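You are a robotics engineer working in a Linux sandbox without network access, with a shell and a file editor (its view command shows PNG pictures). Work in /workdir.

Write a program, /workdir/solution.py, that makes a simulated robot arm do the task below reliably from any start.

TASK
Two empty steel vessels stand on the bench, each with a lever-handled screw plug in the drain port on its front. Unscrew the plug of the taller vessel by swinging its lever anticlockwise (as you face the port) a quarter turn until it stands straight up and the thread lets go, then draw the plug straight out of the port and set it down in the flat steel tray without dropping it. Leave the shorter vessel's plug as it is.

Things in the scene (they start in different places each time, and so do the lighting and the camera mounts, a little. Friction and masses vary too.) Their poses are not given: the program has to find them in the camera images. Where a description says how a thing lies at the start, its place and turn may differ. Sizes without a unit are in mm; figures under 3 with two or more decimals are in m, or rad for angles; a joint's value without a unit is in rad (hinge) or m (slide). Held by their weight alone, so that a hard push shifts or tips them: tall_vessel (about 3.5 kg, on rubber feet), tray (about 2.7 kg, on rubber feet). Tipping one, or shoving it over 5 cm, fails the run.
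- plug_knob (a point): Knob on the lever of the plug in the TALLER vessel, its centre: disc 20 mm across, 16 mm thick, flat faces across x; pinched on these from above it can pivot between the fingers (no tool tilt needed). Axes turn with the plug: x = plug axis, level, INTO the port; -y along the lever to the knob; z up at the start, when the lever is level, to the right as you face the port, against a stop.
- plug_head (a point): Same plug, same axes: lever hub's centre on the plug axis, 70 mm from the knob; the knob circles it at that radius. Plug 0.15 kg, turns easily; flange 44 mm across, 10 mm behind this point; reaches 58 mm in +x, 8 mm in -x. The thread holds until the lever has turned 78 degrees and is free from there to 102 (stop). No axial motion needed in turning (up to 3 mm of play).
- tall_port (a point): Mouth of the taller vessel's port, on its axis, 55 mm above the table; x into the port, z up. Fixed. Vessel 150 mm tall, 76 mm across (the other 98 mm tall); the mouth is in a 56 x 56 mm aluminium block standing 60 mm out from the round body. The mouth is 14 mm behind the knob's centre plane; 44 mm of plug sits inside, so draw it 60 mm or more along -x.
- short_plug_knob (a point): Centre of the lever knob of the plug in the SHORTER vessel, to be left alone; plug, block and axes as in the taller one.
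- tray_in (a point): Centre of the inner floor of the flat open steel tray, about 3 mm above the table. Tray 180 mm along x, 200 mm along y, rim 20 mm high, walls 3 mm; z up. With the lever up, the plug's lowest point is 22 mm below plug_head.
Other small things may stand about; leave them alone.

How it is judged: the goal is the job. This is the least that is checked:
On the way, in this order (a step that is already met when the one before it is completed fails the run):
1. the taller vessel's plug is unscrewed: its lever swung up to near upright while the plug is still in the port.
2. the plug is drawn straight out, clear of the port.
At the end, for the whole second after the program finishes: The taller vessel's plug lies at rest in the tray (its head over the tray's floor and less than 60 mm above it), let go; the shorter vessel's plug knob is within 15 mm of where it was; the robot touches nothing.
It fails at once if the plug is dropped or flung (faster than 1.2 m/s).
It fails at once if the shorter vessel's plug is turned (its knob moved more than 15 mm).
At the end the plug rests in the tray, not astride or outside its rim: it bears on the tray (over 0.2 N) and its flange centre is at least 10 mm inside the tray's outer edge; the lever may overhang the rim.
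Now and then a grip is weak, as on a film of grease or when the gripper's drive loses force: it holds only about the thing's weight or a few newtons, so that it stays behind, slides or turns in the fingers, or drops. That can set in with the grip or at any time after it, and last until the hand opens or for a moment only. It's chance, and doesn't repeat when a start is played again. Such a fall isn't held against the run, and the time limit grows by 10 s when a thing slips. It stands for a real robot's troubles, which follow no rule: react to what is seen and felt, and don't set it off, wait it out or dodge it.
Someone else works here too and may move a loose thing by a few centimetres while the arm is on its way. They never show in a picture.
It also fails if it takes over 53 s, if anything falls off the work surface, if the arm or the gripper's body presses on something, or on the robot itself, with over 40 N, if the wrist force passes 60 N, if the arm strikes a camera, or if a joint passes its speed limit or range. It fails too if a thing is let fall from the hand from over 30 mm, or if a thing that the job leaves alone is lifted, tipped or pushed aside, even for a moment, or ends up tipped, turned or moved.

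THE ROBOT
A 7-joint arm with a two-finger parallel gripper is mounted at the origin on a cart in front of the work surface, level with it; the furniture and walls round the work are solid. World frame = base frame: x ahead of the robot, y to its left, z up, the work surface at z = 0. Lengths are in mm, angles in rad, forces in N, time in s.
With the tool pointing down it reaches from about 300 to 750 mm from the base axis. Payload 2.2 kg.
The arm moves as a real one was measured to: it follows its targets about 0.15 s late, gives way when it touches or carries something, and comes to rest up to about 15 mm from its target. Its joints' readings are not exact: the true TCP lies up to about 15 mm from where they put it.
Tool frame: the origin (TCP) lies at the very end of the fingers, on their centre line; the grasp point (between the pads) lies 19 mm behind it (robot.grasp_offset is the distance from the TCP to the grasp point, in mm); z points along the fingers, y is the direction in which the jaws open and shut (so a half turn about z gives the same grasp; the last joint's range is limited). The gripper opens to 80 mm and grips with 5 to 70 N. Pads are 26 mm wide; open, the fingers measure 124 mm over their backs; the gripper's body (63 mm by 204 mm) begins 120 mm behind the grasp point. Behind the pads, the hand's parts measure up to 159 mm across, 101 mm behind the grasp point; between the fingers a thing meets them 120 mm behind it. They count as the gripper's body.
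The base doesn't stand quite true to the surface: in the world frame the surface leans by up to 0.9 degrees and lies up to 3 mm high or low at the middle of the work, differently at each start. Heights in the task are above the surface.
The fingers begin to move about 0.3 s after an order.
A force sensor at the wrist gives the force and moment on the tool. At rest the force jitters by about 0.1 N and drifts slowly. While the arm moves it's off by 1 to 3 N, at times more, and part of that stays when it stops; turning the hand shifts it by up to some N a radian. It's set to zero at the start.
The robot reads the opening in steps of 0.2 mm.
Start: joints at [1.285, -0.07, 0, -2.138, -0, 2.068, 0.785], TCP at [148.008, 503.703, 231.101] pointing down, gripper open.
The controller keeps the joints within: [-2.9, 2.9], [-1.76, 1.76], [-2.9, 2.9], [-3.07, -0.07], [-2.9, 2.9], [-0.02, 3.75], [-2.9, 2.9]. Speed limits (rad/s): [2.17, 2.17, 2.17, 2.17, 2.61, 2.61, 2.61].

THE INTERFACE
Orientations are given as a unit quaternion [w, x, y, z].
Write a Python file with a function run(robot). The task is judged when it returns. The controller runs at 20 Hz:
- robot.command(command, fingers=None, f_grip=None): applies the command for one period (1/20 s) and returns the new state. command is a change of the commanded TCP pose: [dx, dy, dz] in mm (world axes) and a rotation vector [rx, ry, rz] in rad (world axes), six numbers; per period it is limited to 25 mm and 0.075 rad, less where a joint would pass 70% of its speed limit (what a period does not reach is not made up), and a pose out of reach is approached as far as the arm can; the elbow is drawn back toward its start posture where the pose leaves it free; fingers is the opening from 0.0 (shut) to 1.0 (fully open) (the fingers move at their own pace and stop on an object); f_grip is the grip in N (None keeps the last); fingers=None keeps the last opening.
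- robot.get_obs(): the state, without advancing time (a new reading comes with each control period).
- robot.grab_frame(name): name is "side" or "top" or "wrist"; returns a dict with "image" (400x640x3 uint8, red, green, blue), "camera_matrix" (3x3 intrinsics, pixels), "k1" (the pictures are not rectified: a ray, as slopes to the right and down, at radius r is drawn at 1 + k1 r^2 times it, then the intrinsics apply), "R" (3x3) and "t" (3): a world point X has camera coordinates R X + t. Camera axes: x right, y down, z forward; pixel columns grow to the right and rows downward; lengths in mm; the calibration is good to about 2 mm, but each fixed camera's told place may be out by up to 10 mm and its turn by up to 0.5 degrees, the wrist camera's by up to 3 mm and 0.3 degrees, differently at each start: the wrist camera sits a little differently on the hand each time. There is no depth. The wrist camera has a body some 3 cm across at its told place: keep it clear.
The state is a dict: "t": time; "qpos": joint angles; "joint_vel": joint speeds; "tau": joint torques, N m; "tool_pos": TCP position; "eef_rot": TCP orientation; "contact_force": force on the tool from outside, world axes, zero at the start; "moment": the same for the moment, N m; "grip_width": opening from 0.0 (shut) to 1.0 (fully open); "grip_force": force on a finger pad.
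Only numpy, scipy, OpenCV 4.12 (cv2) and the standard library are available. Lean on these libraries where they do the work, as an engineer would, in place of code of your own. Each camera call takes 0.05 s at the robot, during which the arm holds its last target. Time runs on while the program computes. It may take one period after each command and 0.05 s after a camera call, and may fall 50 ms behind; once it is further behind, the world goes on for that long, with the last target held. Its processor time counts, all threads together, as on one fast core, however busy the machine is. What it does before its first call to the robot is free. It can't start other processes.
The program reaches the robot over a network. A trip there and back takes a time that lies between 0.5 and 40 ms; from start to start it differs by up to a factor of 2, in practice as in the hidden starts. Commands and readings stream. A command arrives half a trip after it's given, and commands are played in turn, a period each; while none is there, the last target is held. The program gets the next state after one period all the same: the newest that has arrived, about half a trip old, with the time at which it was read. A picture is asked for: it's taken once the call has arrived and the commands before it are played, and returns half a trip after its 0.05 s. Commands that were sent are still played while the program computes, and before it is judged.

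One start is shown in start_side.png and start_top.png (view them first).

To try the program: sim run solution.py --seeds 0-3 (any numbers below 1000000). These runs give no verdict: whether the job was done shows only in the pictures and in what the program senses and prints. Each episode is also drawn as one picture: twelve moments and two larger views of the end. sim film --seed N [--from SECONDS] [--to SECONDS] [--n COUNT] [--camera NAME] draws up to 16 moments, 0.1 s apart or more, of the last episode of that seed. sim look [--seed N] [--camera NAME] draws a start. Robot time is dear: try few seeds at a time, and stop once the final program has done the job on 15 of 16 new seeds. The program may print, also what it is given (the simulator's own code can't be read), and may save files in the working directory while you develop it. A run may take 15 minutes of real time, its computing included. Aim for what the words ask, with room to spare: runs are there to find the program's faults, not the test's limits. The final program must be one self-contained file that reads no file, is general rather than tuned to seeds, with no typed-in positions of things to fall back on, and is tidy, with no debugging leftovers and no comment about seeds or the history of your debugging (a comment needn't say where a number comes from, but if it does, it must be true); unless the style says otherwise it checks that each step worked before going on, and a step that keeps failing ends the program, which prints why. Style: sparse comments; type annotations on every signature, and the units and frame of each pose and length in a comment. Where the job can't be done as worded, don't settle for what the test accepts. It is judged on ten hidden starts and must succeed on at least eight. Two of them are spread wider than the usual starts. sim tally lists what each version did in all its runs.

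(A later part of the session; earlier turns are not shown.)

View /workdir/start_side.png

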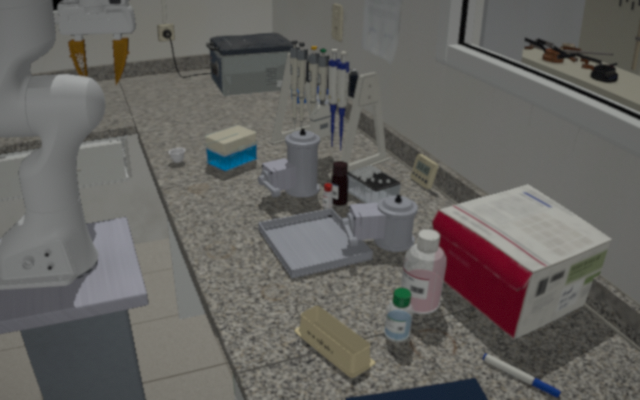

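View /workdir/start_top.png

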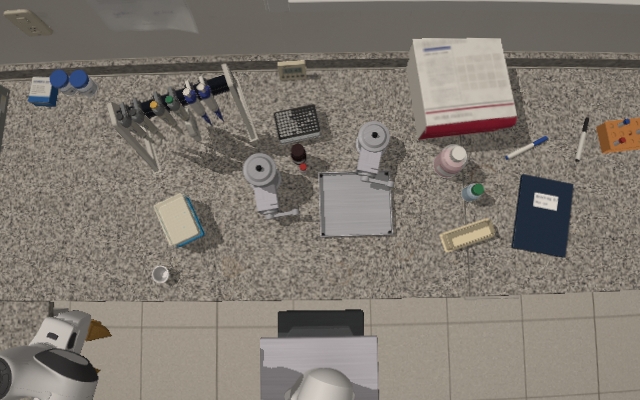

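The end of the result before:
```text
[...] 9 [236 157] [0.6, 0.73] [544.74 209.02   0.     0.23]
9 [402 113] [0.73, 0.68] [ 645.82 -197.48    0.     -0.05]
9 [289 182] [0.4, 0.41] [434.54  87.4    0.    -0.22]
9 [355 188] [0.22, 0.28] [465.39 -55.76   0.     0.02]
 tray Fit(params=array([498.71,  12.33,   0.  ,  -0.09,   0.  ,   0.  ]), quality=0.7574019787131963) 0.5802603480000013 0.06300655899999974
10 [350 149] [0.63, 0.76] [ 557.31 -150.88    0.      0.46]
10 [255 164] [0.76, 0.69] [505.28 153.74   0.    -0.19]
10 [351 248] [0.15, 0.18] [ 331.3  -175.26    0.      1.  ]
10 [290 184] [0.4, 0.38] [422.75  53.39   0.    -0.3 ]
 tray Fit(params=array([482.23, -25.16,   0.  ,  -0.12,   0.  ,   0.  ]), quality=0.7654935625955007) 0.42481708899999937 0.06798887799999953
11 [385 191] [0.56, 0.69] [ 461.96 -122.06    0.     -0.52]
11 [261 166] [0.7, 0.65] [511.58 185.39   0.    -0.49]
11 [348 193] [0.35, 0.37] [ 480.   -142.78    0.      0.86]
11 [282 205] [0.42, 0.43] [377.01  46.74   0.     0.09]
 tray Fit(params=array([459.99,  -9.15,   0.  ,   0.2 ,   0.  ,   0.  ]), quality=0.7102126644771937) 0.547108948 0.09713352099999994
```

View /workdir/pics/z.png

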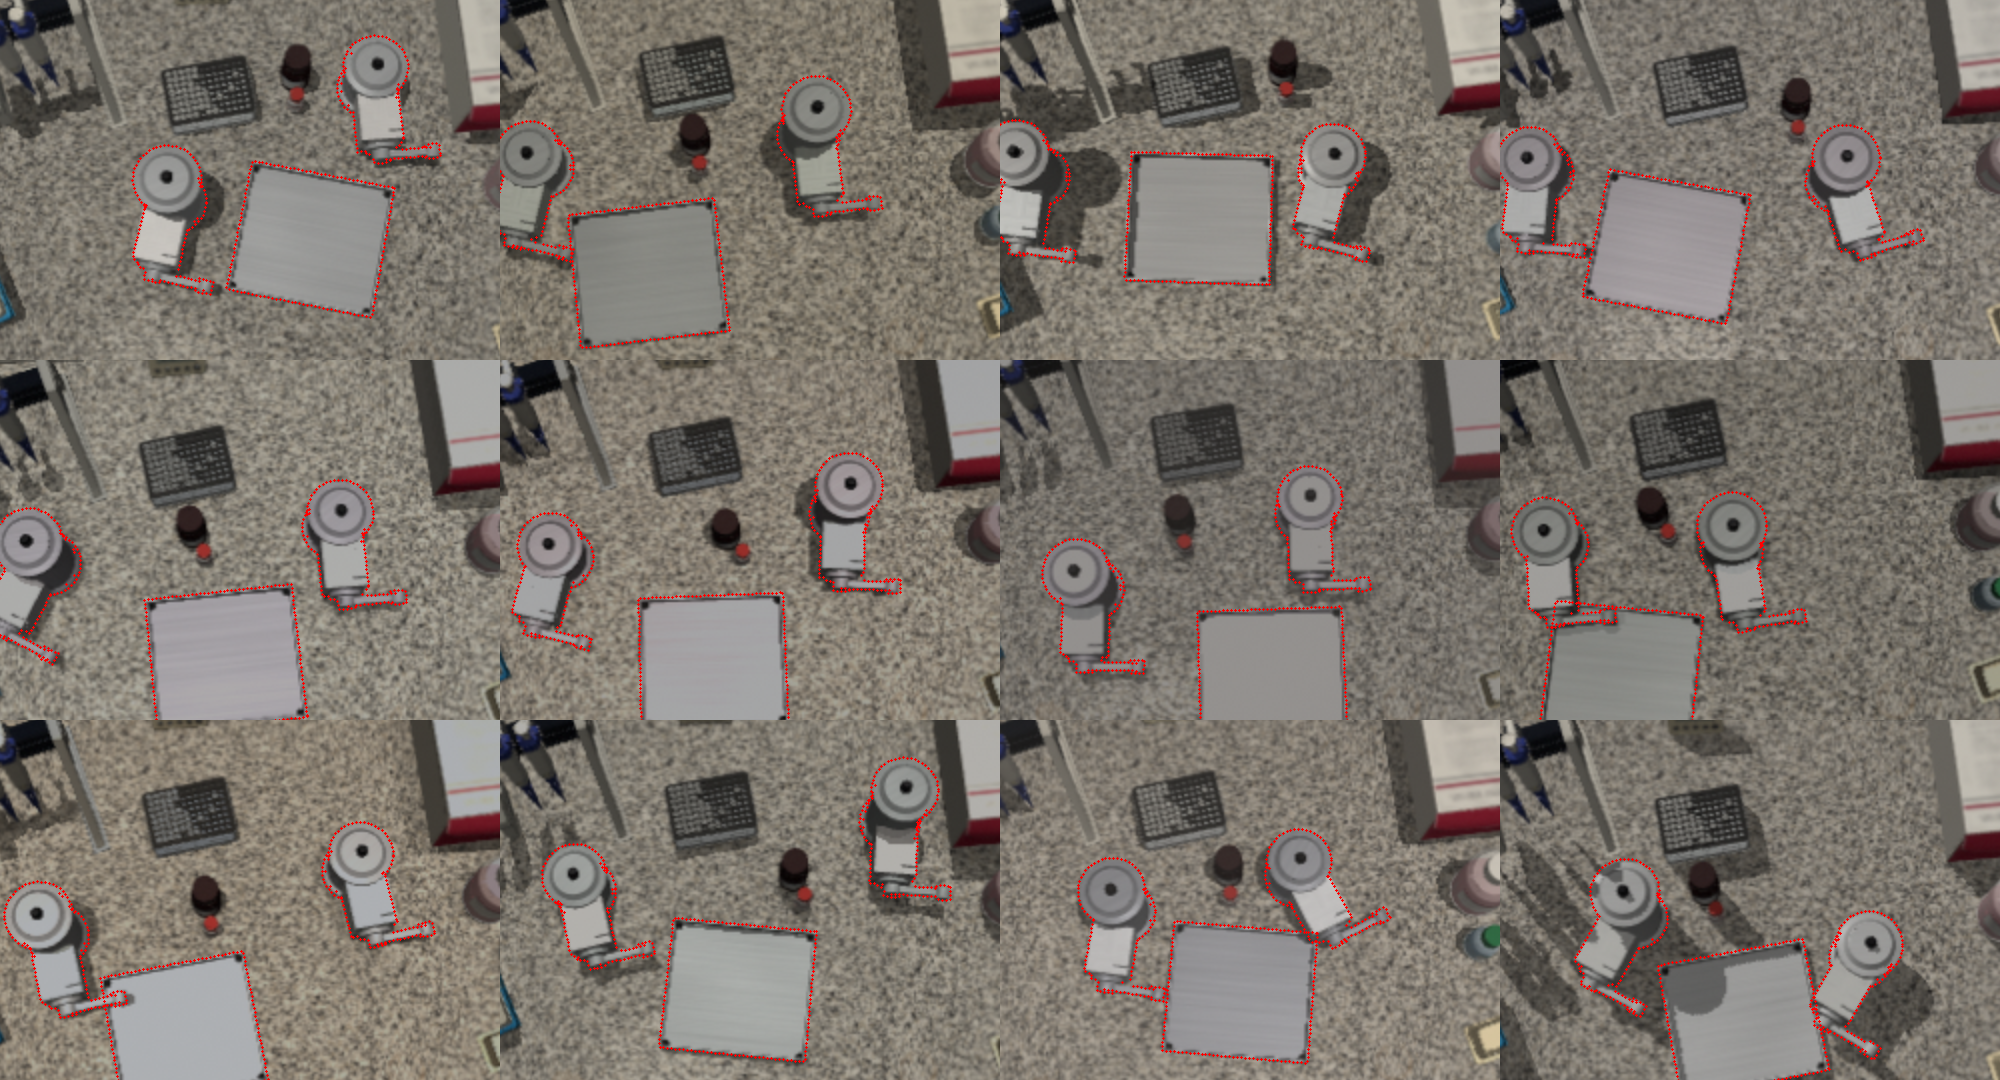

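```bash
cd /workdir; cat > dev/rec.py <<'E'


import pickle as _pk, os as _os
class _Rec:
    def __init__(s,r): s.r=r; s.log=[]; s.frames=[]; s.grasp_offset=r.grasp_offset; s.notes=[]; s.o=None
    def get_obs(s): s.o=s.r.get_obs(); return s.o
    def command(s,c,fingers=None,f_grip=None):
        fingers,f_grip=_fault(s,fingers,f_grip)
        s.o=s.r.command(c,fingers=fingers,f_grip=f_grip); s.log.append((np.array(c),fingers,f_grip,s.o)); return s.o
    def grab_frame(s,n):
        f=s.r.grab_frame(n); s.frames.append((n,s.r.get_obs(),f)); return f
def _fault(s,fingers,f_grip): return fingers,f_grip
_run=run
def run(robot):
    np.set_printoptions(suppress=True,precision=2,linewidth=200)
    r=_Rec(robot); globals()['_R']=r
    try: _run(r)
    finally:
        f=r.frames[0][2]; name='%s_%d'%(_TAG,abs(f['t'][1]*100)%100000)
        print('saved',name); _pk.dump((r.frames,r.log,r.notes),open(f'/workdir/data/{name}.pkl','wb'))
E
cat > dev/probe2_body.py <<'E'

def down(h): return Rotation.from_euler('z',h+np.pi/2)*Rotation.from_euler('x',np.pi)
def run(robot):
    o=robot.get_obs()
    S={'p':o['tool_pos'].copy(),'R':Rotation.from_quat(o['eef_rot'],scalar_first=True),'o':o}
    def to(p,R=None,**k):
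        R=S['R'] if R is None else R
        S['o']=robot.command(np.r_[p-S['p'],(R*S['R'].inv()).as_rotvec()],**k);S['p']=np.array(p,float);S['R']=R
    def wait(n,**k):
        for _ in range(n): to(S['p'],**k)
    def move(p,R=None,v=300,settle=10,pr=None):
        R=S['R'] if R is None else R
        p=np.array(p,float);p0,R0=S['p'],S['R'];dr=(R*R0.inv()).as_rotvec()
        n=int(max(np.linalg.norm(p-p0)/v,np.linalg.norm(dr)/0.8,0.3)*1.5*20)
        s=np.linspace(0,1,n+1)[1:]
        for i,a in enumerate(3*s**2-2*s**3):
            to(p0+(p-p0)*a,Rotation.from_rotvec(dr*a)*R0)
            if pr and i%4==0: show(pr)
        wait(settle)
    def show(t):
        o=S['o'];print(t,round(o['t'],1),o['tool_pos'].round(1),(o['tool_pos']-S['p']).round(1),o['contact_force'].round(1),o['moment'],round(o['grip_width']*80,1),round(o['grip_force'],1))
    top=View(robot.grab_frame('top'));best=[]
    m=partial(vessel_model,TALL)
    for k in lid_knobs(top,2):
        c=top.on_plane(k,165)[0]
        st=[np.r_[c[0]-98*np.cos(a),c[1]-98*np.sin(a),0,a,0,0,0,0] for a in np.arange(-1.2,1.21,.1)]
        best.append(top.locate(m,st,83,9,3,[10,10,0,.2,0,0,0,0],1))
    q=max(best,key=lambda f:f.quality).params
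    tray=top.locate(tray_model,varied(np.r_[525.,0,0,0,0,0],yaw=np.arange(-.8,.8,.1)),20,350,5,[10,10,0,.2,0,0]).params
    P=lambda *a:q[:3]+axes(q)@np.array(a,float)
    def look(sp=[20,20,10,.2,.015,.015,0,0]):
        v=View(robot.grab_frame('wrist'));f=v.locate(m,varied(q,yaw=[-.1,0,.1]),83,50,3,sp);print('fit',f);return f.params
    wait(1,fingers=0.0)
    move(P(-14,-70,200),down(q[3]));q=look()
    move(P(10,0,110));look();move(P(10,0,95));f0=S['o']['contact_force'][2]
    for i in range(120):
        to(S['p']-[0,0,.5])
        if i%3==0 or S['o']['contact_force'][2]-f0>1: show('touch')
        if S['o']['contact_force'][2]-f0>5: break
    wait(6);show('held')
    move(P(10,0,120),settle=0);wait(1,fingers=.55)
    move(P(-14,-70,120),settle=14);q=look()
    move(P(-14,-70,39),down(q[3]),v=120);show('at');look()
    wait(22,fingers=0,f_grip=25);show('gripped');look()
    s=np.linspace(0,1,61)[1:]
    for i,a in enumerate((3*s**2-2*s**3)*np.pi/2):
        to(P(-14,-70*np.cos(a),39+70*np.sin(a)))
        if i%4==0: show('turn')
    wait(10);show('up');q[6]=np.pi/2;look([20,20,10,.2,.015,.015,.3,3]);robot.grab_frame('side')
    move(P(-14-75,0,109),v=50,pr='pull');robot.grab_frame('wrist');robot.grab_frame('side')
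    move(S['p']+[0,0,20],settle=0)
    T=lambda *a:tray[:3]+axes(tray)@np.array(a,float)
    move(T(-20,45,130),down(tray[3]),v=150);robot.grab_frame('wrist');robot.grab_frame('side')
    move(T(-20,45,100));f0=S['o']['contact_force'][2]
    for i in range(80):
        to(S['p']-[0,0,.8])
        if i%2==0: show('lower')
        if S['o']['contact_force'][2]-f0>3: break
    wait(6,f_grip=10);show('down');p0=S['p'].copy();robot.grab_frame('wrist')
    for i,a in enumerate((3*s**2-2*s**3)*np.pi/2):
        to(p0+axes(tray)@[0,-70*np.sin(a)-22*a,70*np.cos(a)-70])
        if i%4==0: show('lay')
        if i%20==19: robot.grab_frame('wrist')
    wait(8);show('laid');robot.grab_frame('wrist');wait(16,fingers=.5);robot.grab_frame('wrist')
    move(S['p']+[0,0,80]);robot.grab_frame('wrist');move(S['p']+[0,0,80]);robot.grab_frame('wrist')
E
(cat dev/vision.py dev/probe2_body.py dev/rec.py; echo "_TAG='p2'") > dev/probe2.py; sim run dev/probe2.py --seeds 0-1
```

```text
seed 0: ran (32.07 s, 0.57 s of it while the program computed)
  peaks (forces smoothed over 0.04 s; joint_speed as a share of its limit): {'wrist_N': 9.42, 'joint_speed': 0.37}
  printed:
    fit Fit(params=array([504.6 , 112.89,   0.79,  -0.18,   0.01,   0.01,   0.  ,   0.  ]), quality=0.6969428165095386)
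    fit Fit(params=array([505.41, 113.05,   0.97,  -0.16,   0.  ,   0.01,   0.  ,   0.  ]), quality=0.6328992502202384)
    touch 5.8 [511.6 107.8  95.9] [-3.4 -2.2  0.7] [-0.1 -0.1  0.1] [-0.01 -0.04 -0.  ] 0.5 0.0
    touch 5.9 [511.5 108.   95.9] [-3.5 -2.   2.2] [0.1 0.1 0.2] [-0.02 -0.04 -0.  ] 0.5 0.0
    touch 6.1 [511.5 108.2  95.7] [-3.5 -1.8  3.5] [-0.1  0.3  0.1] [-0.01 -0.05  0.  ] 0.5 0.0
    touch 6.2 [511.6 108.3  94.7] [-3.4 -1.7  4. ] [-0.3 -0.4 -0. ] [-0.02 -0.04 -0.01] 0.5 0.0
    touch 6.4 [511.7 108.4  93. ] [-3.4 -1.6  3.8] [-0.5  0.   2.7] [-0.08  0.23 -0.  ] 0.5 1.7
    touch 6.4 [511.6 108.5  93. ] [-3.4 -1.5  4.3] [-1.1 -0.3  3.5] [-0.14  0.29  0.01] 0.5 1.7
    touch 6.5 [511.6 108.4  93. ] [-3.4 -1.6  4.8] [-1.2  0.1  3.9] [-0.09  0.32 -0.  ] 0.5 1.8
    touch 6.5 [511.6 108.4  92.9] [-3.4 -1.5  5.2] [-1.2 -0.3  3.8] [-0.14  0.31  0.  ] 0.5 2.0
    touch 6.6 [511.6 108.5  92.9] [-3.4 -1.5  5.7] [-1.2 -0.3  4. ] [-0.16  0.31  0.  ] 0.5 2.1
    touch 6.6 [511.6 108.5  92.9] [-3.4 -1.5  6.2] [-1.2 -0.3  4.4] [-0.16  0.33  0.  ] 0.5 2.1
    touch 6.7 [511.6 108.5  92.9] [-3.4 -1.5  6.7] [-1.1 -0.3  4.6] [-0.18  0.34  0.  ] 0.5 2.2
    touch 6.7 [511.6 108.5  92.8] [-3.4 -1.5  7.1] [-0.9 -0.4  4.9] [-0.19  0.35  0.  ] 0.5 2.4
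    touch 6.8 [511.6 108.5  92.8] [-3.4 -1.5  7.6] [-1.3 -0.5  5.4] [-0.21  0.4   0.01] 0.5 2.7
    held 7.1 [511.6 108.5  92.6] [-3.4 -1.5  7.4] [-1.8 -0.7  7.1] [-0.31  0.54  0.01] 0.5 3.5
    fit Fit(params=array([504.37, 113.74,   0.88,  -0.18,   0.01,   0.  ,   0.  ,   0.  ]), quality=0.646290971318985)
    at 10.4 [474.7  46.8  38.9] [-3.5 -0.4 -0.8] [-0.1 -0.   0.1] [-0.02 -0.04  0.  ] 44.0 0.0
    fit Fit(params=array([505.76, 116.07,   6.85,  -0.19,   0.01,   0.01,   0.  ,   0.  ]), quality=0.613149133484211)
    gripped 11.6 [475.9  47.3  39.2] [-2.3  0.1 -0.5] [-0.4  0.1  0.6] [-0.04 -0.08 -0.01] 13.9 25.0
    fit Fit(params=array([505.89, 115.59,   9.  ,  -0.2 ,   0.  ,   0.  ,   0.  ,   0.  ]), quality=0.6179726032186734)
    turn 11.8 [475.9  47.3  39.2] [-2.3  0.1 -0.6] [-0.2 -0.   0.5] [-0.04 -0.09 -0.01] 13.9 25.0
    turn 12.0 [475.9  47.3  39.2] [-2.4  0.1 -2.7] [-0.2 -0.   0.5] [-0.06 -0.08 -0.  ] 13.9 25.0
    turn 12.2 [476.   47.3  39.5] [-2.3 -0.2 -6.9] [-0.6 -0.2 -0. ] [-0.12  0.02 -0.  ] 13.9 25.0
    turn 12.4 [477.5  47.6  42. ] [ -1.   -0.8 -10.9] [-1.9 -0.6 -1.3] [-0.56  0.28  0.04] 13.8 25.0
    turn 12.6 [479.1  47.1  46. ] [  0.2  -3.2 -14.9] [-3.1 -2.4 -2. ] [-1.01  0.81  0.1 ] 13.8 25.0
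    turn 12.8 [478.7  47.8  52.3] [ -1.   -5.9 -17.4] [-2.8 -4.3 -3.6] [-1.5   0.76  0.07] 13.8 25.0
    turn 13.0 [478.6  49.5  61. ] [ -2.   -9.2 -17.7] [-1.7 -6.5 -3.4] [-1.93  0.68 -0.  ] 13.8 25.0
    turn 13.2 [480.   53.3  71.5] [ -1.9 -12.  -15.8] [-2.7 -6.2 -1.5] [-2.03  0.74 -0.04] 13.8 25.0
    turn 13.4 [481.1  58.8  81.3] [ -2.3 -14.3 -13.4] [-2.6 -5.9 -0.5] [-2.22  0.82 -0.08] 13.8 25.0
    turn 13.6 [482.4  65.5  90.1] [ -2.6 -16.3 -10.7] [-3.6 -6.8 -0.1] [-2.4   0.93 -0.08] 13.8 25.0
    turn 13.8 [484.   73.6  97.5] [ -2.7 -17.   -7.6] [-4.1 -8.1  2.6] [-2.47  1.03 -0.07] 13.8 25.0
    turn 14.0 [485.7  82.6 103.6] [ -2.6 -16.3  -4.2] [-4.4 -7.1  4.8] [-2.39  1.08 -0.08] 13.8 25.0
    turn 14.2 [487.4  91.6 107.8] [ -2.2 -14.5  -1.4] [-3.3 -6.6  5.3] [-2.17  1.06 -0.08] 13.8 25.0
    turn 14.4 [489.   99.6 110.6] [ -1.6 -11.9   0.8] [-2.1 -5.3  4.3] [-1.78  0.72 -0.1 ] 13.8 25.0
    turn 14.6 [489.7 105.4 112.1] [-1.5 -9.5  2.1] [-1.5 -4.9  2.8] [-1.66  0.39 -0.12] 13.8 25.0
    up 15.3 [490.3 108.8 112.5] [-1.  -6.9  2.5] [-1.7 -4.6  3.6] [-1.62  0.51 -0.11] 13.8 25.0
    fit Fit(params=array([509.73, 113.69,  -2.09,  -0.17,  -0.02,   0.01,   1.53,   0.56]), quality=0.6579941804878718)
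    pull 15.5 [490.3 108.8 112.5] [-0.9 -6.8  2.5] [-1.8 -4.8  3.5] [-1.65  0.49 -0.12] 13.8 25.0
    pull 15.7 [490.3 108.9 112.5] [ 1.5 -7.2  2.5] [-1.3 -4.6  3.7] [-1.65  0.45 -0.11] 13.8 25.0
    pull 15.9 [490.1 110.1 112.5] [ 6.4 -7.   2.4] [-0.6 -4.1  3. ] [-1.55  0.18 -0.11] 13.8 25.0
    pull 16.1 [489.1 112.5 112.2] [12.6 -5.9  2.1] [ 0.2 -4.1  4.2] [-1.56 -0.07 -0.09] 13.8 25.0
    pull 16.3 [485.1 114.9 111. ] [17.4 -5.   0.8] [ 1.1 -3.8  4.4] [-1.44 -0.44 -0.1 ] 13.9 25.0
    pull 16.5 [476.1 116.7 110.6] [17.9 -5.1  0.4] [ 0.6 -2.4  4. ] [-1.23 -0.42 -0.1 ] 13.9 25.0
    pull 16.7 [463.1 119.3 108.8] [14.7 -4.2 -1.5] [-0.4 -1.1  0. ] [-1.   -0.05 -0.12] 13.9 25.0
    pull 16.9 [452.1 120.6 107. ] [13.1 -4.7 -3.4] [ 1.  -2.  -0.5] [-0.74 -0.35 -0.1 ] 13.9 25.0
    pull 17.1 [440.5 123.6 105.9] [10.  -3.3 -4.6] [-0.3  0.5 -0.3] [-0.16  0.03  0.  ] 13.8 25.0
    pull 17.3 [431.3 125.5 105.8] [ 7.6 -2.6 -4.7] [-0.4  0.2 -1.4] [-0.01 -0.03 -0.01] 13.8 25.0
    pull 17.5 [424.7 125.6 106.5] [ 5.4 -3.3 -4.1] [-0.1  0.5 -2.4] [-0.05 -0.03  0.01] 13.8 25.0
    pull 17.7 [420.  126.3 106.9] [ 2.4 -3.  -3.7] [-1.1  0.7 -1.5] [-0.02 -0.02  0.  ] 13.8 25.0
    lower 22.5 [532.  -46.2  96.6] [-5.5 -1.6 -2.6] [-0.1  0.4 -1.3] [-0.03 -0.03 -0.  ] 13.8 25.0
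    lower 22.6 [532.  -46.1  96.5] [-5.5 -1.5 -1.1] [-0.1  0.2 -1.3] [-0.03 -0.04 -0.01] 13.8 25.0
    lower 22.7 [532.  -46.   96.5] [-5.5 -1.4  0.5] [-0.2  0.2 -1.4] [-0.03 -0.04 -0.  ] 13.8 25.0
    lower 22.8 [532.  -45.9  96.5] [-5.5 -1.3  2.1] [ 0.1  0.7 -1.4] [-0.03 -0.05 -0.  ] 13.8 25.0
    lower 22.9 [532.  -45.8  96.1] [-5.5 -1.2  3.3] [-0.2  0.6 -0.7] [-0.03 -0.04 -0.  ] 13.8 25.0
    lower 23.0 [532.1 -45.8  94.7] [-5.4 -1.2  3.5] [-0.7  0.2 -1.1] [-0.04 -0.04  0.  ] 13.8 25.0
    lower 23.1 [532.3 -45.8  92.8] [-5.2 -1.2  3.2] [-0.4  0.2 -0.7] [-0.04 -0.04  0.  ] 13.8 25.0
    lower 23.2 [532.4 -45.8  90.9] [-5.1 -1.2  2.9] [-0.9  0.7 -1.1] [-0.03 -0.03 -0.  ] 13.8 25.0
    lower 23.3 [532.6 -45.8  89.2] [-4.9 -1.2  2.8] [-0.2  0.5 -1.2] [-0.03 -0.04  0.  ] 13.8 25.0
    lower 23.4 [532.8 -45.8  87.7] [-4.7 -1.2  2.9] [-0.1  0.4 -1. ] [-0.03 -0.04 -0.01] 13.8 25.0
    lower 23.5 [533.  -45.8  86.2] [-4.5 -1.2  3. ] [ 0.   0.7 -1.5] [-0.03 -0.05 -0.01] 13.8 25.0
    lower 23.6 [533.1 -45.8  84.6] [-4.4 -1.1  3. ] [ 0.3  0.1 -1.2] [-0.05 -0.05  0.  ] 13.8 25.0
    lower 23.7 [533.1 -45.7  83. ] [-4.4 -1.1  3. ] [-0.5 -0.  -0.5] [-0.05 -0.02 -0.  ] 13.8 25.0
    down 24.1 [533.8 -46.1  82.6] [-3.7 -1.5  3.4] [-0.5 -0.   1.4] [-0.14  0.12  0.01] 14.4 10.0
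    lay 24.2 [533.8 -46.   82.6] [-3.7 -1.3  3.4] [-0.6 -0.2  1.9] [-0.14  0.13  0.  ] 14.4 10.0
    lay 24.4 [533.8 -46.3  82.6] [-3.2  1.1  3.4] [-0.6 -0.1  1.7] [-0.11  0.11  0.  ] 14.4 10.0
    lay 24.6 [533.1 -49.2  82.2] [-2.7  4.   3.3] [-0.1  0.9  1.9] [ 0.07  0.03 -0.  ] 14.4 10.0
    lay 24.8 [532.2 -55.1  81.4] [-1.9  6.5  3.5] [-1.   0.6  1.4] [ 0.21 -0.04 -0.  ] 14.4 10.0
    lay 25.0 [531.1 -63.9  80.9] [-1.1  8.1  4.9] [-0.5 -0.   1.7] [ 0.25 -0.08 -0.01] 14.4 10.0
    lay 25.3 [528.5 -77.9  79.2] [-1.3  5.7  6.8] [ 0.3 -0.4  3.1] [ 0.28 -0.08  0.  ] 14.4 10.0
    lay 25.5 [526.8 -85.4  76.9] [-0.6 10.2  9.6] [-0.3  1.5  3. ] [ 0.29 -0.05  0.  ] 14.4 10.0
    lay 25.7 [523.9 -97.8  71.5] [-1.2  9.6 10.9] [-0.8  1.2  2.6] [ 0.18 -0.04 -0.  ] 14.4 10.0
    lay 25.9 [ 521.1 -110.4   64. ] [-1.9  7.7 11.4] [-0.1  0.   3.1] [0.06 0.04 0.01] 14.4 10.0
    lay 26.1 [ 518.8 -120.8   55.8] [-2.4  6.3 12.1] [-1.1 -0.8  3.6] [-0.04  0.05  0.01] 14.4 10.0
    lay 26.3 [ 516.3 -132.4   43.5] [-3.5  2.1  8.8] [-0.8 -1.   2.5] [-0.13  0.07  0.01] 14.4 10.0
    lay 26.5 [ 515.6 -136.4   36.8] [-3.1  3.5 10.6] [-0.5  0.4  2.2] [-0.05  0.04  0.01] 14.4 10.0
    lay 26.7 [ 514.4 -141.2   28.9] [-3.6  2.4 10. ] [-0.8 -0.7  2.1] [ 0.   -0.    0.01] 14.4 10.0
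    lay 26.9 [ 513.4 -145.1   20.7] [-4.1  0.7  7.4] [-0.7  0.4  1.7] [ 0.01 -0.01  0.  ] 14.4 10.0
    lay 27.1 [ 513.  -147.1   15.5] [-4.4 -0.2  5.5] [0.1 0.2 1.4] [ 0.08 -0.04  0.  ] 14.4 10.0
    laid 27.7 [ 512.9 -148.2   12.2] [-4.4 -1.   3. ] [-0.3 -0.1  2. ] [0.01 0.03 0.02] 14.4 10.0
    saved p2_56303
seed 1: ran (34.43 s, 0.92 s of it while the program computed)
  peaks (forces smoothed over 0.04 s; joint_speed as a share of its limit): {'wrist_N': 12.43, 'joint_speed': 0.31}
  printed:
    fit Fit(params=array([ 563.99, -132.76,   -3.58,    0.1 ,    0.03,   -0.01,    0.  ,    0.  ]), quality=0.7400883867302869)
    fit Fit(params=array([ 567.32, -131.79,   -4.04,    0.11,    0.01,   -0.01,    0.  ,    0.  ]), quality=0.7076359751104635)
    touch 7.2 [ 573.  -127.1   90.3] [-3.2  3.3 -0.3] [0.3 0.1 0. ] [-0.1  -0.06 -0.01] 0.5 0.0
    touch 7.4 [ 573.1 -127.1   90. ] [-3.2  3.3  0.8] [-0.2  0.1  1.2] [-0.1   0.02 -0.  ] 0.5 0.5
    touch 7.4 [ 573.1 -127.1   89.9] [-3.2  3.3  1.3] [-0.1  0.   1.7] [-0.08  0.06 -0.  ] 0.5 0.7
    touch 7.5 [ 573.1 -127.1   89.8] [-3.2  3.3  1.7] [-0.2  0.2  2.4] [-0.07  0.11  0.01] 0.5 1.0
    touch 7.5 [ 573.1 -127.1   89.7] [-3.2  3.3  2.1] [-0.5  0.2  2.9] [-0.06  0.16 -0.  ] 0.5 1.3
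    touch 7.6 [ 573.1 -127.2   89.6] [-3.2  3.2  2.5] [-0.7  0.3  3.5] [-0.05  0.22  0.  ] 0.5 1.6
    touch 7.6 [ 573.  -127.2   89.5] [-3.2  3.2  2.9] [-0.8  0.5  4.1] [-0.04  0.27  0.01] 0.5 2.0
    touch 7.7 [ 573.  -127.2   89.4] [-3.2  3.2  3.3] [-1.2  0.3  5. ] [-0.01  0.34  0.  ] 0.5 2.3
    held 8.0 [ 573.  -127.2   89.3] [-3.2  3.2  3.1] [-1.1  0.4  6.6] [0.01 0.47 0.01] 0.5 3.2
    fit Fit(params=array([ 564.54, -131.19,   -3.42,    0.09,    0.02,   -0.01,    0.  ,    0.  ]), quality=0.6958847364062718)
    at 11.3 [ 555.2 -198.6   35.6] [-2.7  3.  -1.2] [ 0.5  0.2 -0.1] [-0.1  -0.06 -0.  ] 44.0 0.0
    fit Fit(params=array([ 566.56, -129.38,    5.32,    0.1 ,    0.01,   -0.01,    0.  ,    0.  ]), quality=0.6508876817213166)
    gripped 12.6 [ 558.7 -197.6   36.2] [ 0.8  4.  -0.7] [2.2 0.9 0.2] [ 0.07 -0.61 -0.08] 13.8 25.0
    fit Fit(params=array([ 566.6 , -130.13,    2.26,    0.07,   -0.  ,   -0.03,    0.  ,    0.  ]), quality=0.5836869289025288)
    turn 12.7 [ 558.7 -197.6   36.1] [ 0.8  4.  -0.8] [2.1 0.8 0.4] [ 0.06 -0.64 -0.1 ] 13.8 25.0
    turn 12.9 [ 558.8 -197.6   36.1] [ 0.8  3.9 -2.9] [2.2 0.9 0.3] [ 0.04 -0.63 -0.1 ] 13.8 25.0
    turn 13.1 [ 558.9 -197.7   36.3] [ 0.9  3.5 -7.2] [1.7 1.2 0.1] [ 0.05 -0.49 -0.08] 13.8 25.0
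    turn 13.3 [ 559.9 -198.5   38.8] [  1.9   1.6 -11.2] [ 1.5  0.3 -1.9] [-0.14 -0.2  -0.04] 13.8 25.0
    turn 13.5 [ 562.5 -199.1   44.3] [  4.5  -1.2 -13.7] [-0.3  0.8 -2.4] [-0.11  0.1   0.01] 13.8 25.0
    turn 13.7 [ 563.4 -198.4   50.2] [  5.4  -4.  -16.5] [-0.3 -0.3 -3.5] [-0.44  0.4   0.05] 13.8 25.0
    turn 13.9 [ 563.6 -196.6   58.4] [  5.9  -7.4 -17.3] [-1.2 -0.9 -4.3] [-0.81  0.43  0.04] 13.8 25.0
    turn 14.1 [ 563.6 -193.1   68.4] [  6.3 -10.8 -15.7] [-1.2 -2.2 -3.1] [-1.1   0.52  0.05] 13.8 25.0
    turn 14.3 [ 563.  -188.    77.6] [  6.3 -13.8 -13.8] [-2.  -3.4 -2. ] [-1.36  0.57  0.01] 13.8 25.0
    turn 14.5 [ 562.  -181.2   85.7] [  6.  -15.9 -11.6] [-1.9 -3.6 -1.8] [-1.62  0.67 -0.04] 13.8 25.0
    turn 14.7 [ 561.2 -173.6   92.7] [  5.9 -17.3  -8.7] [-2.1 -5.5  0. ] [-1.85  0.73 -0.03] 13.8 25.0
    turn 14.9 [ 560.5 -165.5   98.2] [  6.  -17.7  -5.8] [-2.9 -6.   0.7] [-1.99  0.78 -0.04] 13.8 25.0
    turn 15.1 [ 559.9 -157.7  102.2] [  5.9 -17.2  -3.1] [-2.4 -6.3  2.9] [-2.04  0.81 -0.04] 13.8 25.0
    turn 15.3 [ 559.2 -150.8  104.8] [  5.8 -15.9  -1. ] [-2.4 -6.1  3.1] [-2.02  0.84 -0.04] 13.8 25.0
    turn 15.5 [ 558.7 -145.3  106.3] [  5.6 -13.8   0.5] [-2.6 -5.4  4.4] [-1.95  0.83 -0.04] 13.8 25.0
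    up 16.2 [ 558.3 -141.8  107.1] [  5.3 -11.    1.3] [-2.2 -5.4  4.6] [-1.94  0.7  -0.04] 13.8 25.0
    fit Fit(params=array([ 571.62, -139.43,   -6.5 ,    0.2 ,   -0.01,   -0.01,    1.46,    1.73]), quality=0.6796454034173354)
    pull 16.5 [ 558.3 -141.8  107.1] [  5.4 -11.    1.3] [-2.3 -5.4  4.5] [-1.93  0.69 -0.05] 13.8 25.0
    pull 16.7 [ 558.3 -141.8  107.1] [  7.8 -10.8   1.2] [-1.8 -5.2  4.4] [-1.91  0.53 -0.06] 13.8 25.0
    pull 16.9 [ 557.2 -141.3  106.9] [12.  -9.8  0.9] [ 0.8 -4.1  3.3] [-1.56 -0.21 -0.09] 13.8 25.0
    pull 17.1 [ 553.4 -140.1  106.7] [15.4 -8.   0.5] [ 1.6 -4.   2.6] [-1.49 -0.59 -0.11] 13.8 25.0
    pull 17.3 [ 545.3 -138.5  106.4] [16.2 -5.6 -0.1] [ 1.4 -4.2  1.8] [-1.41 -0.6  -0.12] 13.9 25.0
    pull 17.5 [ 534.  -138.2  105.7] [14.5 -4.3 -1. ] [ 1.  -2.9  1.9] [-1.17 -0.29 -0.12] 13.8 25.0
    pull 17.7 [ 522.7 -138.4  105.8] [13.2 -3.6 -1.1] [ 0.7 -2.5  1.2] [-1.08 -0.47 -0.14] 13.9 25.0
    pull 17.9 [ 512.  -138.2  106. ] [12.  -2.6 -1.1] [ 3.3 -1.9  0.5] [-0.95 -0.49 -0.15] 13.8 25.0
    pull 18.1 [ 497.7 -134.8  101.7] [ 6.3  1.6 -5.6] [ 0.6  1.3 -1.8] [-0.02 -0.04 -0.01] 13.8 25.0
    pull 18.3 [ 489.9 -134.8  102.5] [ 5.3  2.2 -5. ] [ 1.1  0.4 -0.9] [-0.13 -0.09 -0.01] 13.8 25.0
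    pull 18.5 [ 483.  -135.5  103.3] [ 2.9  2.  -4.3] [-0.  -0.  -1.3] [-0.13 -0.06  0.  ] 13.8 25.0
    pull 18.7 [ 478.6 -135.4  103.5] [ 0.2  2.2 -4.1] [ 0.4  0.  -1.5] [-0.12 -0.07 -0.01] 13.8 25.0
    lower 24.4 [434.7 161.9  96.6] [-5.2  0.4 -2.6] [-0.   0.3 -1.2] [-0.08 -0.09 -0.  ] 13.8 25.0
    lower 24.5 [434.7 161.8  96.6] [-5.2  0.3 -1. ] [ 0.3  0.4 -1.3] [-0.1  -0.08  0.  ] 13.8 25.0
    lower 24.6 [434.8 161.8  96.6] [-5.1  0.3  0.6] [ 0.1  0.2 -1.5] [-0.09 -0.09  0.  ] 13.8 25.0
    lower 24.7 [434.8 161.9  96.6] [-5.1  0.4  2.2] [ 0.1  0.4 -1.4] [-0.09 -0.09 -0.  ] 13.8 25.0
    lower 24.8 [434.8 162.   96.3] [-5.1  0.5  3.5] [ 0.4  0.4 -1.2] [-0.09 -0.09  0.  ] 13.8 25.0
    lower 24.9 [434.8 162.   95.1] [-5.1  0.5  3.9] [ 0.4  0.1 -1.3] [-0.09 -0.09 -0.  ] 13.8 25.0
    lower 25.0 [434.7 162.1  93.2] [-5.2  0.6  3.6] [ 0.9  0.1 -1.9] [-0.09 -0.09 -0.  ] 13.8 25.0
    lower 25.1 [434.7 162.2  91.3] [-5.2  0.7  3.3] [ 1.   0.4 -0.9] [-0.09 -0.09 -0.01] 13.8 25.0
    lower 25.2 [434.7 162.3  89.5] [-5.2  0.8  3.1] [ 0.8  0.1 -1.1] [-0.09 -0.09  0.  ] 13.8 25.0
    lower 25.3 [434.8 162.4  87.9] [-5.1  0.9  3.1] [ 0.5  0.5 -0.8] [-0.09 -0.09 -0.01] 13.8 25.0
    lower 25.4 [434.8 162.4  86.4] [-5.1  0.9  3.2] [-0.2  0.4 -1.3] [-0.09 -0.09 -0.01] 13.8 25.0
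    lower 25.5 [434.8 162.4  84.8] [-5.1  0.9  3.2] [ 0.4  0.2 -1.7] [-0.1  -0.09 -0.01] 13.8 25.0
    lower 25.6 [434.8 162.3  83.3] [-5.1  0.8  3.3] [ 0.2 -0.  -0.9] [-0.26 -0.1  -0.  ] 13.8 25.0
    lower 25.7 [435.  161.6  81.9] [-4.9  0.1  3.5] [ 0.8 -0.2 -0.9] [-0.31 -0.1  -0.  ] 13.8 25.0
    lower 25.8 [435.1 161.2  80.5] [-4.8 -0.3  3.7] [ 0.3 -0.5 -1.1] [-0.4  -0.11 -0.  ] 13.8 25.0
    lower 25.9 [435.2 160.8  79. ] [-4.7 -0.7  3.8] [ 0.6 -0.4 -0.9] [-0.48 -0.13  0.  ] 13.8 25.0
    lower 26.0 [435.1 160.4  77.4] [-4.8 -1.1  3.8] [ 0.3 -1.1 -0.2] [-0.5  -0.12 -0.  ] 13.8 25.0
    down 26.3 [436.  160.5  77.1] [-3.9 -1.   4.3] [ 0.  -1.1  2.8] [-0.51  0.11  0.02] 14.4 10.0
    lay 26.5 [436.  160.5  77.1] [-3.9 -0.9  4.3] [-0.  -1.3  2.8] [-0.52  0.1   0.03] 14.4 10.0
    lay 26.7 [436.  160.3  77. ] [-4.2  1.6  4.3] [ 0.  -0.9  2.6] [-0.41  0.09  0.02] 14.4 10.0
    lay 26.9 [436.4 157.9  76.4] [-4.4  5.2  4. ] [-0.3  0.1  2. ] [-0.14  0.06  0.01] 14.4 10.0
    lay 27.1 [436.9 152.8  75.1] [-4.8  8.6  3.6] [-0.3  1.6  1.5] [0.13 0.06 0.  ] 14.4 10.0
    lay 27.3 [438.6 145.6  73.9] [-4.1 11.8  4.4] [-0.1  0.9  2.6] [0.24 0.04 0.  ] 14.4 10.0
    lay 27.5 [440.5 132.3  71.2] [-3.3 10.3  5.1] [0.4 0.1 2.5] [ 0.23 -0.05 -0.  ] 14.4 10.0
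    lay 27.7 [441.  124.4  69. ] [-4.1 14.6  8. ] [0.5 1.6 2. ] [ 0.33 -0.05 -0.01] 14.4 10.0
    lay 27.9 [441.7 111.4  64.1] [-4.6 13.6  9.9] [-0.5  0.7  2.4] [ 0.23 -0.05 -0.  ] 14.4 10.0
    lay 28.1 [442.6  99.1  56.7] [-4.8 12.  10.6] [0.9 1.2 2.5] [ 0.22 -0.03 -0.  ] 14.4 10.0
    lay 28.3 [443.5  88.7  48.2] [-4.8 10.8 10.9] [0.7 0.  1.7] [ 0.22 -0.03 -0.  ] 14.4 10.0
    lay 28.6 [444.7  76.6  35.8] [-4.4  6.2  7.5] [ 0.3 -0.3  1.4] [ 0.17 -0.03  0.  ] 14.4 10.0
    lay 28.8 [445.4  72.5  30.1] [-4.2  7.6 10.3] [0.5 1.5 2. ] [ 0.25 -0.01 -0.  ] 14.4 10.0
    lay 29.0 [445.7  67.4  22.3] [-4.3  6.2  9.8] [1.  1.3 2.2] [ 0.23 -0.03 -0.01] 14.4 10.0
    lay 29.2 [446.1  63.4  14.4] [-4.1  4.5  7.4] [-0.1  0.8  1.2] [ 0.23 -0.02  0.  ] 14.4 10.0
    lay 29.4 [446.5  61.3   9.2] [-3.9  3.6  5.6] [-1.5  2.6  6.8] [ 0.72  0.48 -0.01] 14.4 13.1
    laid 30.0 [446.5  61.3   9.1] [-3.8  3.8  6.3] [-2.   2.2  8.2] [ 0.7   0.69 -0.01] 14.4 13.6
    saved p2_52602
seed 0 drawn, picture: /workdir/pics/film_16_0.png
seed 1 drawn, picture: /workdir/pics/film_16_1.png
2 run
```

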